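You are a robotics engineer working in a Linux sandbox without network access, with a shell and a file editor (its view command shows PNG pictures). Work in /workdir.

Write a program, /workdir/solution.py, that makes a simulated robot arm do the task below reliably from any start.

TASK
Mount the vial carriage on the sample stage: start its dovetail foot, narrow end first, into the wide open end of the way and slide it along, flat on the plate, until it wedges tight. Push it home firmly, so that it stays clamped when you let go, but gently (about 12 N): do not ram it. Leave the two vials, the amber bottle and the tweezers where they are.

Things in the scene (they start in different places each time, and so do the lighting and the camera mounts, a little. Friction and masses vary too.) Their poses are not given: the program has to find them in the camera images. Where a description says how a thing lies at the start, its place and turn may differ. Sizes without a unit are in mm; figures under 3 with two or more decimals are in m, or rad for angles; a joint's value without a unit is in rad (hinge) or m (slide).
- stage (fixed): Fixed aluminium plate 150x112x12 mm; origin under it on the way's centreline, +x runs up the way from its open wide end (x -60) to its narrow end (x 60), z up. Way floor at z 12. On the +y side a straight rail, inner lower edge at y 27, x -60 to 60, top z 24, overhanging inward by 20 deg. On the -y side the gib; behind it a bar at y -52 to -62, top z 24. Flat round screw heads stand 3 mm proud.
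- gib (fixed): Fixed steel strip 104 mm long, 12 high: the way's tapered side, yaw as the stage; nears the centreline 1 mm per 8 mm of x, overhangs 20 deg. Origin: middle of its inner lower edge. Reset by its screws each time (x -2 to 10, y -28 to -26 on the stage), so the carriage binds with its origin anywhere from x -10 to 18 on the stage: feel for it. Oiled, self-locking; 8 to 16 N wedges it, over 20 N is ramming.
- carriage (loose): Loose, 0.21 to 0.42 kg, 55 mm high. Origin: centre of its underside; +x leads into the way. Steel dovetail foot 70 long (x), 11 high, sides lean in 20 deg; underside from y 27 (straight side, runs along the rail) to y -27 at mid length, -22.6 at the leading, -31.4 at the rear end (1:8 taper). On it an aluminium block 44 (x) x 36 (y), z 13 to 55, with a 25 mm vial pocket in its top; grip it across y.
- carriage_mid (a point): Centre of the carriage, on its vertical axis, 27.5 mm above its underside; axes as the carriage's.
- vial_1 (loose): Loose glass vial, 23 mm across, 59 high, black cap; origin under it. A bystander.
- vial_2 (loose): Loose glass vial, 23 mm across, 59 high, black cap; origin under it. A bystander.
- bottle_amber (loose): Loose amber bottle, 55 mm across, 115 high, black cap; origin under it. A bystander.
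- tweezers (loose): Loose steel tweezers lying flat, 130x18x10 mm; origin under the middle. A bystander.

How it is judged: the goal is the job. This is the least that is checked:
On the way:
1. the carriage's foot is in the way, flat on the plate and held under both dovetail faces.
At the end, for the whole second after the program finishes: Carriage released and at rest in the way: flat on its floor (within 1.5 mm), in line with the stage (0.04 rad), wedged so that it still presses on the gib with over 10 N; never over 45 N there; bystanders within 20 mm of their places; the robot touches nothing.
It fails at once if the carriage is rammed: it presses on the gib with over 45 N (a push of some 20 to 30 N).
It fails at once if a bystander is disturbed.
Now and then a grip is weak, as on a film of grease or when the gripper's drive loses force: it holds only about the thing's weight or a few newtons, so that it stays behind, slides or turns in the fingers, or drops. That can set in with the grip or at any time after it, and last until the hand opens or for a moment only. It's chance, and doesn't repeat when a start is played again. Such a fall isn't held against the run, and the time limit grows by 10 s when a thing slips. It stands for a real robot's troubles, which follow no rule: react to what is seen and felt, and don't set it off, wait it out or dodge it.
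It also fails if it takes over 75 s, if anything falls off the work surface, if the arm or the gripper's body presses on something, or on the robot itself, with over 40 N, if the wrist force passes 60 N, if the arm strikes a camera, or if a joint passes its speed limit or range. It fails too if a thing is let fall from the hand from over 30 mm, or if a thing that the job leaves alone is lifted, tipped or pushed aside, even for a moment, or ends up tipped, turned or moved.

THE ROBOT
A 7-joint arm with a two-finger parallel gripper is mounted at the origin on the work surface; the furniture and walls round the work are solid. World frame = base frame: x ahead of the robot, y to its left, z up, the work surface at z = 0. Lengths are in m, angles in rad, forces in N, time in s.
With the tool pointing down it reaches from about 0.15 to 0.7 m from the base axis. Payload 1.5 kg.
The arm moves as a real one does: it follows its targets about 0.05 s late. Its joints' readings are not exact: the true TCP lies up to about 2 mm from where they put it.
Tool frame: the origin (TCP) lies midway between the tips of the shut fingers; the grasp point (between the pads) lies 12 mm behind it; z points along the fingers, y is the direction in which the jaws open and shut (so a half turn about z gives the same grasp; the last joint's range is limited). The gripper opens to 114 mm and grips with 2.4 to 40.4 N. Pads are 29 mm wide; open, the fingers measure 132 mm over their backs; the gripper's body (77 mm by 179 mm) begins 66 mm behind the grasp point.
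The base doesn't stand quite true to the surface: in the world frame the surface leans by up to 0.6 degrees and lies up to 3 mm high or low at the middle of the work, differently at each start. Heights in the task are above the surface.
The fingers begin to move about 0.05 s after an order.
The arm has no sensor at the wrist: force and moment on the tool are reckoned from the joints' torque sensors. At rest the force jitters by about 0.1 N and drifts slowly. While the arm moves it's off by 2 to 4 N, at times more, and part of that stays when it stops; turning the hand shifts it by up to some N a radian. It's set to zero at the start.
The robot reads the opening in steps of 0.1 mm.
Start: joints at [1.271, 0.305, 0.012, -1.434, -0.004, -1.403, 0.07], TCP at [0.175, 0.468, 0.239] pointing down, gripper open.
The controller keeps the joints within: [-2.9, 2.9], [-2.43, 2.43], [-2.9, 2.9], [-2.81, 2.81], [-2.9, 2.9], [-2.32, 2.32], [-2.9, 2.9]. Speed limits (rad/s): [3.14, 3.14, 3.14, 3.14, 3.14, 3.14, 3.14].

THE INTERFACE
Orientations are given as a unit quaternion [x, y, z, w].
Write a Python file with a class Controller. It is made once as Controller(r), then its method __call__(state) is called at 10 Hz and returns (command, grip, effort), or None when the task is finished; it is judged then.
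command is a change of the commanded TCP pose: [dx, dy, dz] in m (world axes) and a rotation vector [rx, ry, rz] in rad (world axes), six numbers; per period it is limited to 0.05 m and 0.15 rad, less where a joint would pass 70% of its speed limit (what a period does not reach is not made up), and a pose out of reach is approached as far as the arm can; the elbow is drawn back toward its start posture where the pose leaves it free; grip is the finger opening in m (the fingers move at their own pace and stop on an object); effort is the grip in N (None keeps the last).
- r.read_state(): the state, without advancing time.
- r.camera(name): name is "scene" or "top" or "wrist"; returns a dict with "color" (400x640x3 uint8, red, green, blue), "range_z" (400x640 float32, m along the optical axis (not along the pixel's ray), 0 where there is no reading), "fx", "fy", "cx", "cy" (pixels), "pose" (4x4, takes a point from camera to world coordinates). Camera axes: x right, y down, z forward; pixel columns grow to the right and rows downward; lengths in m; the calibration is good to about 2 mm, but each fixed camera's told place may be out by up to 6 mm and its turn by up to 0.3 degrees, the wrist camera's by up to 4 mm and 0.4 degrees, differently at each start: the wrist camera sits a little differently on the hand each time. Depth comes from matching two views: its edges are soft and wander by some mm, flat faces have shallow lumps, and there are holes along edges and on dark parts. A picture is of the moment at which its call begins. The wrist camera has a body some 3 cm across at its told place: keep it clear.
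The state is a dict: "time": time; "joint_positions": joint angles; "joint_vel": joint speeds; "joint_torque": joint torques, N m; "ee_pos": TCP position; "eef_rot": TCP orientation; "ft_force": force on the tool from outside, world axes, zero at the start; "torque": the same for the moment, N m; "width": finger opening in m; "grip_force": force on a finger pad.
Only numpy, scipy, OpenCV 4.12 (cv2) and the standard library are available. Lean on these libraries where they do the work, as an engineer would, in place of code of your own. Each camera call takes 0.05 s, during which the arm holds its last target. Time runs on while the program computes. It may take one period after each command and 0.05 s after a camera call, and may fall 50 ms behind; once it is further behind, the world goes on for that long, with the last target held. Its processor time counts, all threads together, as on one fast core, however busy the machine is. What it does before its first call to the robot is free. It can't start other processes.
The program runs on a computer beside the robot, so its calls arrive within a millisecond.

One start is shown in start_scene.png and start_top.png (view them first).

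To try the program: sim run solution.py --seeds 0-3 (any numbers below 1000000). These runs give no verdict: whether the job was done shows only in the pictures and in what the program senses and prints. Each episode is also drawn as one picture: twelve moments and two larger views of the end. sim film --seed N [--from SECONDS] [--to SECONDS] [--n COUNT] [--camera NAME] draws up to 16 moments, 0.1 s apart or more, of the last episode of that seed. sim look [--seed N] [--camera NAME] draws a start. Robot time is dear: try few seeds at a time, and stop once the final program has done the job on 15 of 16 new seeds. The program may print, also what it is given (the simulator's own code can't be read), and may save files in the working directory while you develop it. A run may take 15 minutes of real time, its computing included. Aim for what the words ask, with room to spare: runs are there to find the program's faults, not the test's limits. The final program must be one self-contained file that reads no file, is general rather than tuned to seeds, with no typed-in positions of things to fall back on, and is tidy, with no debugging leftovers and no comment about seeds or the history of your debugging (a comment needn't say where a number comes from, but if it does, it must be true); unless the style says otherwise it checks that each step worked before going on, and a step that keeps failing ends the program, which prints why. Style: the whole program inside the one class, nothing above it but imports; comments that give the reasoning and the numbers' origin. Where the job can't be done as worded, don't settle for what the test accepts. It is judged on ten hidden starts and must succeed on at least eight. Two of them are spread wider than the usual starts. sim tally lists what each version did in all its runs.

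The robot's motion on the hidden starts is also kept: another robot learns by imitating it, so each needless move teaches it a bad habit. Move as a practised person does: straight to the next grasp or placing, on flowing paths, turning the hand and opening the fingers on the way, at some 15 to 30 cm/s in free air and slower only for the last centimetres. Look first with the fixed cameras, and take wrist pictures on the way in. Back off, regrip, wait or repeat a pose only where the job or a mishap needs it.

View /workdir/start_scene.png

View /workdir/start_top.png

```bash
cd /workdir; ls -la; sim --help; sim run --help; sim look --help; sim film --help; nproc; python3 -V
```

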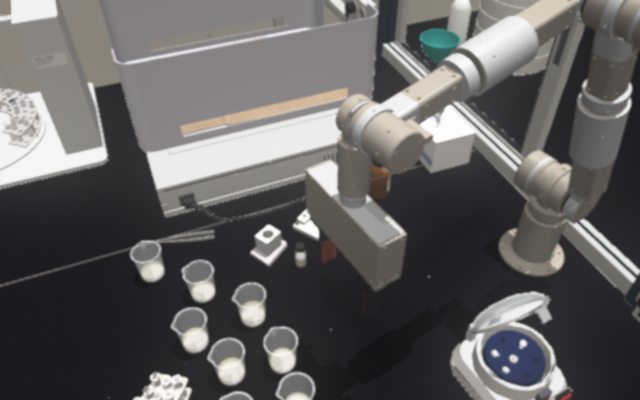

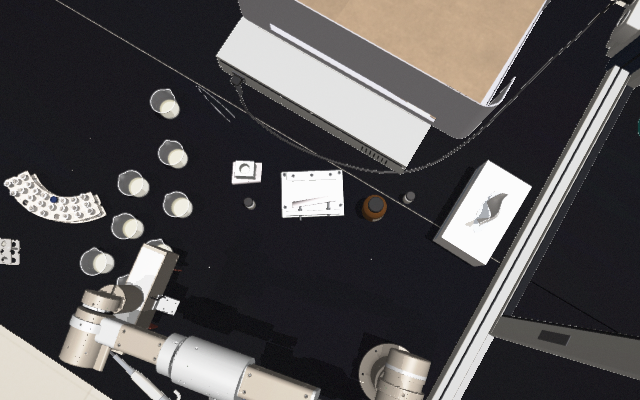

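```text
total 696
drwxr-xr-x  3 agent agent   4096 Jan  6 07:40 .
drwxr-xr-x 23 root  root    4096 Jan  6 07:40 ..
drwxr-xr-x  2 agent agent   4096 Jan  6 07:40 pics
-rw-r--r--  1 agent agent 291206 Jan  1  1970 start_scene.png
-rw-r--r--  1 agent agent 402704 Jan  1  1970 start_top.png
usage: sim [-h] {run,look,film,tally} ...

positional arguments:
  {run,look,film,tally}

options:
  -h, --help            show this help message and exit
usage: sim run [-h] [--seeds SEEDS] [--film] program

positional arguments:
  program

options:
  -h, --help     show this help message and exit
  --seeds SEEDS
  --film
usage: sim look [-h] [--seed SEED] [--camera CAMERA]

options:
  -h, --help       show this help message and exit
  --seed SEED
  --camera CAMERA
usage: sim film [-h] [--seed SEED] [--from START] [--to STOP] [--n N]
                [--camera CAMERA]

options:
  -h, --help       show this help message and exit
  --seed SEED
  --from START
  --to STOP
  --n N
  --camera CAMERA
4
Python 3.13.15
```

```bash
cd /workdir; mkdir -p data; cat > probe.py <<'E'
import numpy as np, pickle, glob
class Controller:
    def __init__(s,r):
        s.r=r
    def __call__(s,st):
        d={n:s.r.camera(n) for n in("top","scene","wrist")}
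        d['top2']=s.r.camera('top')
        d['st']=st
        k="%.5f"%d['top']['pose'][0,3]
        import time
        pickle.dump(d,open("data/p_%d.pkl"%time.time_ns(),"wb"))
        print(k,st)
        for n in("top","scene","wrist"): print(n,d[n]['fx'],d[n]['fy'],d[n]['cx'],d[n]['cy'],d[n]['pose'].round(4))
        return None
E
time sim run probe.py --seeds 0-7 | head -120; ls data pics
```

```text
seed 0: ran (1.5 s)
  peaks (forces smoothed over 0.04 s; joint_speed as a share of its limit): {'wrist_N': 0.11, 'joint_speed': 0.0}
  printed:
    0.20710 {'time': 0.0, 'joint_positions': array([ 1.27283456e+00,  3.04904748e-01,  1.46208606e-02, -1.43876644e+00,
            1.29425803e-03, -1.40190454e+00,  6.90263749e-02]), 'joint_vel': array([-1.35807645e-03, -9.05541666e-04, -7.86119667e-04,  6.93293278e-05,
           -1.77096321e-05,  6.79272122e-03,  4.12021470e-04]), 'joint_torque': array([ -0.124841  , -20.09818889,  -0.56753007,   8.27994615,
            -0.44078576,  -0.2547877 ,   0.02494736]), 'ee_pos': array([0.17102489, 0.46819113, 0.23646574]), 'eef_rot': array([ 0.82034617,  0.57185683, -0.00331572, -0.00096643]), 'ft_force': array([0., 0., 0.]), 'torque': array([-0.00402182, -0.00260146, -0.00604945]), 'grip_force': 0.0, 'width': 0.11424}
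    top 565.9479568149246 565.9479568149246 317.41202012549996 185.40699332020444 [[ 0.0026 -0.9815  0.1913  0.2071]
     [-1.     -0.0019  0.0036  0.182 ]
     [-0.0031 -0.1913 -0.9815  1.3433]
     [ 0.      0.      0.      1.    ]]
    scene 543.8122131373478 543.8122131373478 323.92539492105453 197.68666402505744 [[-0.8094 -0.3923  0.4371 -0.1329]
     [-0.5869  0.5684 -0.5767  0.8917]
     [-0.0222 -0.7232 -0.6902  0.928 ]
     [ 0.      0.      0.      1.    ]]
    wrist 302.0200766399195 302.0200766399195 319.7094819045611 197.51704011480214 [[ 0.9382 -0.3291 -0.1075  0.1973]
     [-0.3461 -0.8974 -0.2737  0.5475]
     [-0.0064  0.294  -0.9558  0.401 ]
     [ 0.      0.      0.      1.    ]]
seed 1: ran (1.5 s)
  peaks (forces smoothed over 0.04 s; joint_speed as a share of its limit): {'wrist_N': 0.38, 'joint_speed': 0.01}
  printed:
    0.21771 {'time': 0.0, 'joint_positions': array([ 1.27300478,  0.30490379,  0.01460164, -1.43873113,  0.00144738,
           -1.40123292,  0.06849699]), 'joint_vel': array([-0.00156945, -0.00103659,  0.00169583,  0.00064212,  0.02031806,
            0.00442418,  0.00863778]), 'joint_torque': array([ -0.16466239, -19.86475721,  -0.65477408,   8.3231931 ,
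            -0.366743  ,  -0.2379986 ,   0.0201645 ]), 'ee_pos': array([0.17097067, 0.4684476 , 0.23647386]), 'eef_rot': array([ 0.82015971,  0.57212498, -0.00308533, -0.00124543]), 'ft_force': array([0., 0., 0.]), 'torque': array([ 0.00596966, -0.0136583 ,  0.00404095]), 'grip_force': 0.0, 'width': 0.11424}
    top 565.9479568149246 565.9479568149246 317.41202012549996 185.40699332020444 [[-0.019  -0.9871  0.1592  0.2177]
     [-0.9998  0.0181 -0.0072  0.1795]
     [ 0.0042 -0.1593 -0.9872  1.3378]
     [ 0.      0.      0.      1.    ]]
    scene 543.8122131373478 543.8122131373478 323.92539492105453 197.68666402505744 [[-0.7806 -0.4327  0.451  -0.1092]
     [-0.625   0.5376 -0.566   0.9158]
     [ 0.0024 -0.7237 -0.6901  0.9279]
     [ 0.      0.      0.      1.    ]]
    wrist 302.0200766399195 302.0200766399195 319.7094819045611 197.51704011480214 [[ 0.9383 -0.3289 -0.107   0.1974]
     [-0.3458 -0.8976 -0.2733  0.5476]
     [-0.0062  0.2934 -0.956   0.401 ]
     [ 0.      0.      0.      1.    ]]
seed 2: ran (1.5 s)
  peaks (forces smoothed over 0.04 s; joint_speed as a share of its limit): {'wrist_N': 0.14, 'joint_speed': 0.0}
  printed:
    0.19051 {'time': 0.0, 'joint_positions': array([ 1.27119074e+00,  3.04903543e-01,  1.46339747e-02, -1.43877885e+00,
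            1.36712486e-03, -1.40194116e+00,  6.87163343e-02]), 'joint_vel': array([ 1.14633563e-03,  7.46059920e-06,  9.76539555e-04, -1.58953688e-03,
           -2.10052585e-03, -2.80604577e-03, -2.21806472e-03]), 'joint_torque': array([-9.80687735e-02, -2.01220957e+01, -5.94129003e-01,  8.27795225e+00,
           -4.68933291e-01, -2.72358794e-01,  9.09995649e-04]), 'ee_pos': array([0.17176196, 0.4679024 , 0.23645917]), 'eef_rot': array([ 0.82072715,  0.57130964, -0.00335713, -0.00098419]), 'ft_force': array([0., 0., 0.]), 'torque': array([ 0.00150344,  0.00784353, -0.00427188]), 'grip_force': 0.0, 'width': 0.11424}
    top 565.9479568149246 565.9479568149246 317.41202012549996 185.40699332020444 [[-0.029  -0.9817  0.1885  0.1905]
     [-0.9995  0.0313  0.0095  0.1618]
     [-0.0152 -0.1881 -0.982   1.3638]
     [ 0.      0.      0.      1.    ]]
    scene 543.8122131373478 543.8122131373478 323.92539492105453 197.68666402505744 [[-0.7865 -0.4246  0.4484 -0.1393]
     [-0.6175  0.5465 -0.5657  0.8901]
     [-0.0048 -0.7218 -0.6921  0.9331]
     [ 0.      0.      0.      1.    ]]
    wrist 302.0200766399195 302.0200766399195 319.7094819045611 197.51704011480214 [[ 0.9377 -0.3303 -0.108   0.1981]
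     [-0.3474 -0.8969 -0.2736  0.5472]
     [-0.0065  0.2941 -0.9558  0.4009]
     [ 0.      0.      0.      1.    ]]
seed 3: ran (1.5 s)
  peaks (forces smoothed over 0.04 s; joint_speed as a share of its limit): {'wrist_N': 0.38, 'joint_speed': 0.01}
  printed:
    0.19469 {'time': 0.0, 'joint_positions': array([ 1.26947847e+00,  3.04898262e-01,  1.45591104e-02, -1.43392015e+00,
            1.11653605e-03, -1.40282040e+00,  6.90767557e-02]), 'joint_vel': array([-1.13358266e-02,  4.54974221e-05, -6.70534033e-04, -7.06103404e-04,
           -6.21357528e-03, -3.50017881e-04, -1.81500322e-03]), 'joint_torque': array([  0.10763649, -20.10054504,  -0.46014462,  10.5425148 ,
            -0.38957162,  -0.28448743,   0.03009254]), 'ee_pos': array([0.17312489, 0.46908078, 0.23824936]), 'eef_rot': array([ 0.82133055,  0.57044601, -0.00171842, -0.00212856]), 'ft_force': array([0., 0., 0.]), 'torque': array([-0.00397307, -0.00552328, -0.00844606]), 'grip_force': 0.0, 'width': 0.11424}
    top 565.9479568149246 565.9479568149246 317.41202012549996 185.40699332020444 [[-0.0123 -0.9828  0.1841  0.1947]
     [-0.9999  0.0135  0.0056  0.1669]
     [-0.0079 -0.184  -0.9829  1.355 ]
     [ 0.      0.      0.      1.    ]]
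    scene 543.8122131373478 543.8122131373478 323.92539492105453 197.68666402505744 [[-0.7746 -0.4371  0.4571 -0.1374]
     [-0.6324  0.5267 -0.568   0.9056]
     [ 0.0075 -0.729  -0.6845  0.928 ]
     [ 0.      0.      0.      1.    ]]
    wrist 302.0200766399195 302.0200766399195 319.7094819045611 197.51704011480214 [[ 0.9366 -0.3337 -0.107   0.2002]
     [-0.3504 -0.8969 -0.2699  0.5474]
     [-0.006   0.2903 -0.9569  0.4031]
     [ 0.      0.      0.      1.    ]]
seed 4: ran (1.5 s)
  peaks (forces smoothed over 0.04 s; joint_speed as a share of its limit): {'wrist_N': 0.19, 'joint_speed': 0.01}
  printed:
    0.21667 {'time': 0.0, 'joint_positions': array([ 1.27285475e+00,  3.04913129e-01,  1.44982253e-02, -1.43873623e+00,
            1.18335895e-03, -1.40123315e+00,  6.80493533e-02]), 'joint_vel': array([ 0.01069974, -0.00089892, -0.00029992,  0.00100403,  0.00205324,
            0.00074674, -0.00089317]), 'joint_torque': array([-1.85745660e-01, -1.99278692e+01, -6.58588489e-01,  8.30043126e+00,
           -4.08692758e-01, -2.19597656e-01, -8.97600888e-03]), 'ee_pos': array([0.17116423, 0.46837649, 0.2364785 ]), 'eef_rot': array([ 0.82009027,  0.5722252 , -0.00299953, -0.0011284 ]), 'ft_force': array([0., 0., 0.]), 'torque': array([ 0.01568785, -0.01126767,  0.01684695]), 'grip_force': 0.0, 'width': 0.11424}
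    top 565.9479568149246 565.9479568149246 317.41202012549996 185.40699332020444 [[-0.0324 -0.9817  0.1874  0.2167]
     [-0.9995  0.0309 -0.0109  0.1793]
     [ 0.0049 -0.1877 -0.9822  1.337 ]
     [ 0.      0.      0.      1.    ]]
    scene 543.8122131373478 543.8122131373478 323.92539492105453 197.68666402505744 [[-0.7881 -0.4331  0.4375 -0.1161]
     [-0.6155  0.5403 -0.5738  0.9207]
     [ 0.0121 -0.7214 -0.6924  0.9505]
     [ 0.      0.      0.      1.    ]]
    wrist 302.0200766399195 302.0200766399195 319.7094819045611 197.51704011480214 [[ 0.9384 -0.3285 -0.1069  0.1974]
     [-0.3455 -0.8978 -0.2733  0.5475]
     [-0.0062  0.2934 -0.956   0.401 ]
     [ 0.      0.      0.      1.    ]]
seed 5: ran (1.5 s)
  peaks (forces smoothed over 0.04 s; joint_speed as a share of its limit): {'wrist_N': 0.06, 'joint_speed': 0.0}
  printed:
    0.18350 {'time': 0.0, 'joint_positions': array([ 1.27254645e+00,  3.04910319e-01,  1.45490404e-02, -1.43878224e+00,
           -2.75392657e-04, -1.39991482e+00,  6.88213521e-02]), 'joint_vel': array([-0.00110217, -0.00143541, -0.00018584,  0.00119631,  0.00108962,
            0.00423913, -0.00081258]), 'joint_torque': array([-1.60707669e-02, -2.01977134e+01, -5.36388933e-01,  8.25594070e+00,
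           -4.34969072e-01, -2.97826673e-02,  3.39680010e-02]), 'ee_pos': array([0.17184361, 0.46860103, 0.23650836]), 'eef_rot': array([ 0.82031714,  0.57190437, -0.00205701, -0.0009736 ]), 'ft_force': array([0., 0., 0.]), 'torque': array([-0.0013258 ,  0.00354876,  0.00568869]), 'grip_force': 0.0, 'width': 0.11424}
    top 565.9479568149246 565.9479568149246 317.41202012549996 185.40699332020444 [[-0.038  -0.9794  0.1983  0.1835]
     [-0.9992  0.0396  0.0041  0.1654]
     [-0.0119 -0.198  -0.9801  1.3618]
     [ 0.      0.      0.      1.    ]]
    scene 543.8122131373478 543.8122131373478 323.92539492105453 197.68666402505744 [[-0.7829 -0.4104  0.4676 -0.126 ]
     [-0.622   0.5329 -0.5737  0.9166]
     [-0.0138 -0.74   -0.6725  0.9281]
     [ 0.      0.      0.      1.    ]]
    wrist 302.0200766399195 302.0200766399195 319.7094819045611 197.51704011480214 [[ 0.9382 -0.3296 -0.1056  0.1978]
     [-0.3461 -0.8978 -0.2723  0.5477]
     [-0.005   0.292  -0.9564  0.4012]
     [ 0.      0.      0.      1.    ]]
seed 6: ran (1.5 s)
  peaks (forces smoothed over 0.04 s; joint_speed as a share of its limit): {'wrist_N': 0.38, 'joint_speed': 0.01}
  printed:
    0.20076 {'time': 0.0, 'joint_positions': array([ 1.27296883e+00,  3.04901650e-01,  1.46221060e-02, -1.43876008e+00,
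           -1.26083630e-04, -1.39994028e+00,  6.91348991e-02]), 'joint_vel': array([ 0.00017398, -0.00091461, -0.00121303, -0.00114904, -0.01210896,
           -0.00354292,  0.00273052]), 'joint_torque': array([-1.17395457e-01, -1.99379841e+01, -5.60490404e-01,  8.30477053e+00,
data:
p_1799221293249945703.pkl
p_1799221293253525476.pkl
p_1799221293344808611.pkl
p_1799221293401024632.pkl
p_1799221299484476333.pkl
p_1799221299548735999.pkl
p_1799221299578955980.pkl
p_1799221299693253102.pkl

pics:

real	0m13.401s
user	0m0.025s
sys	0m0.011s
```

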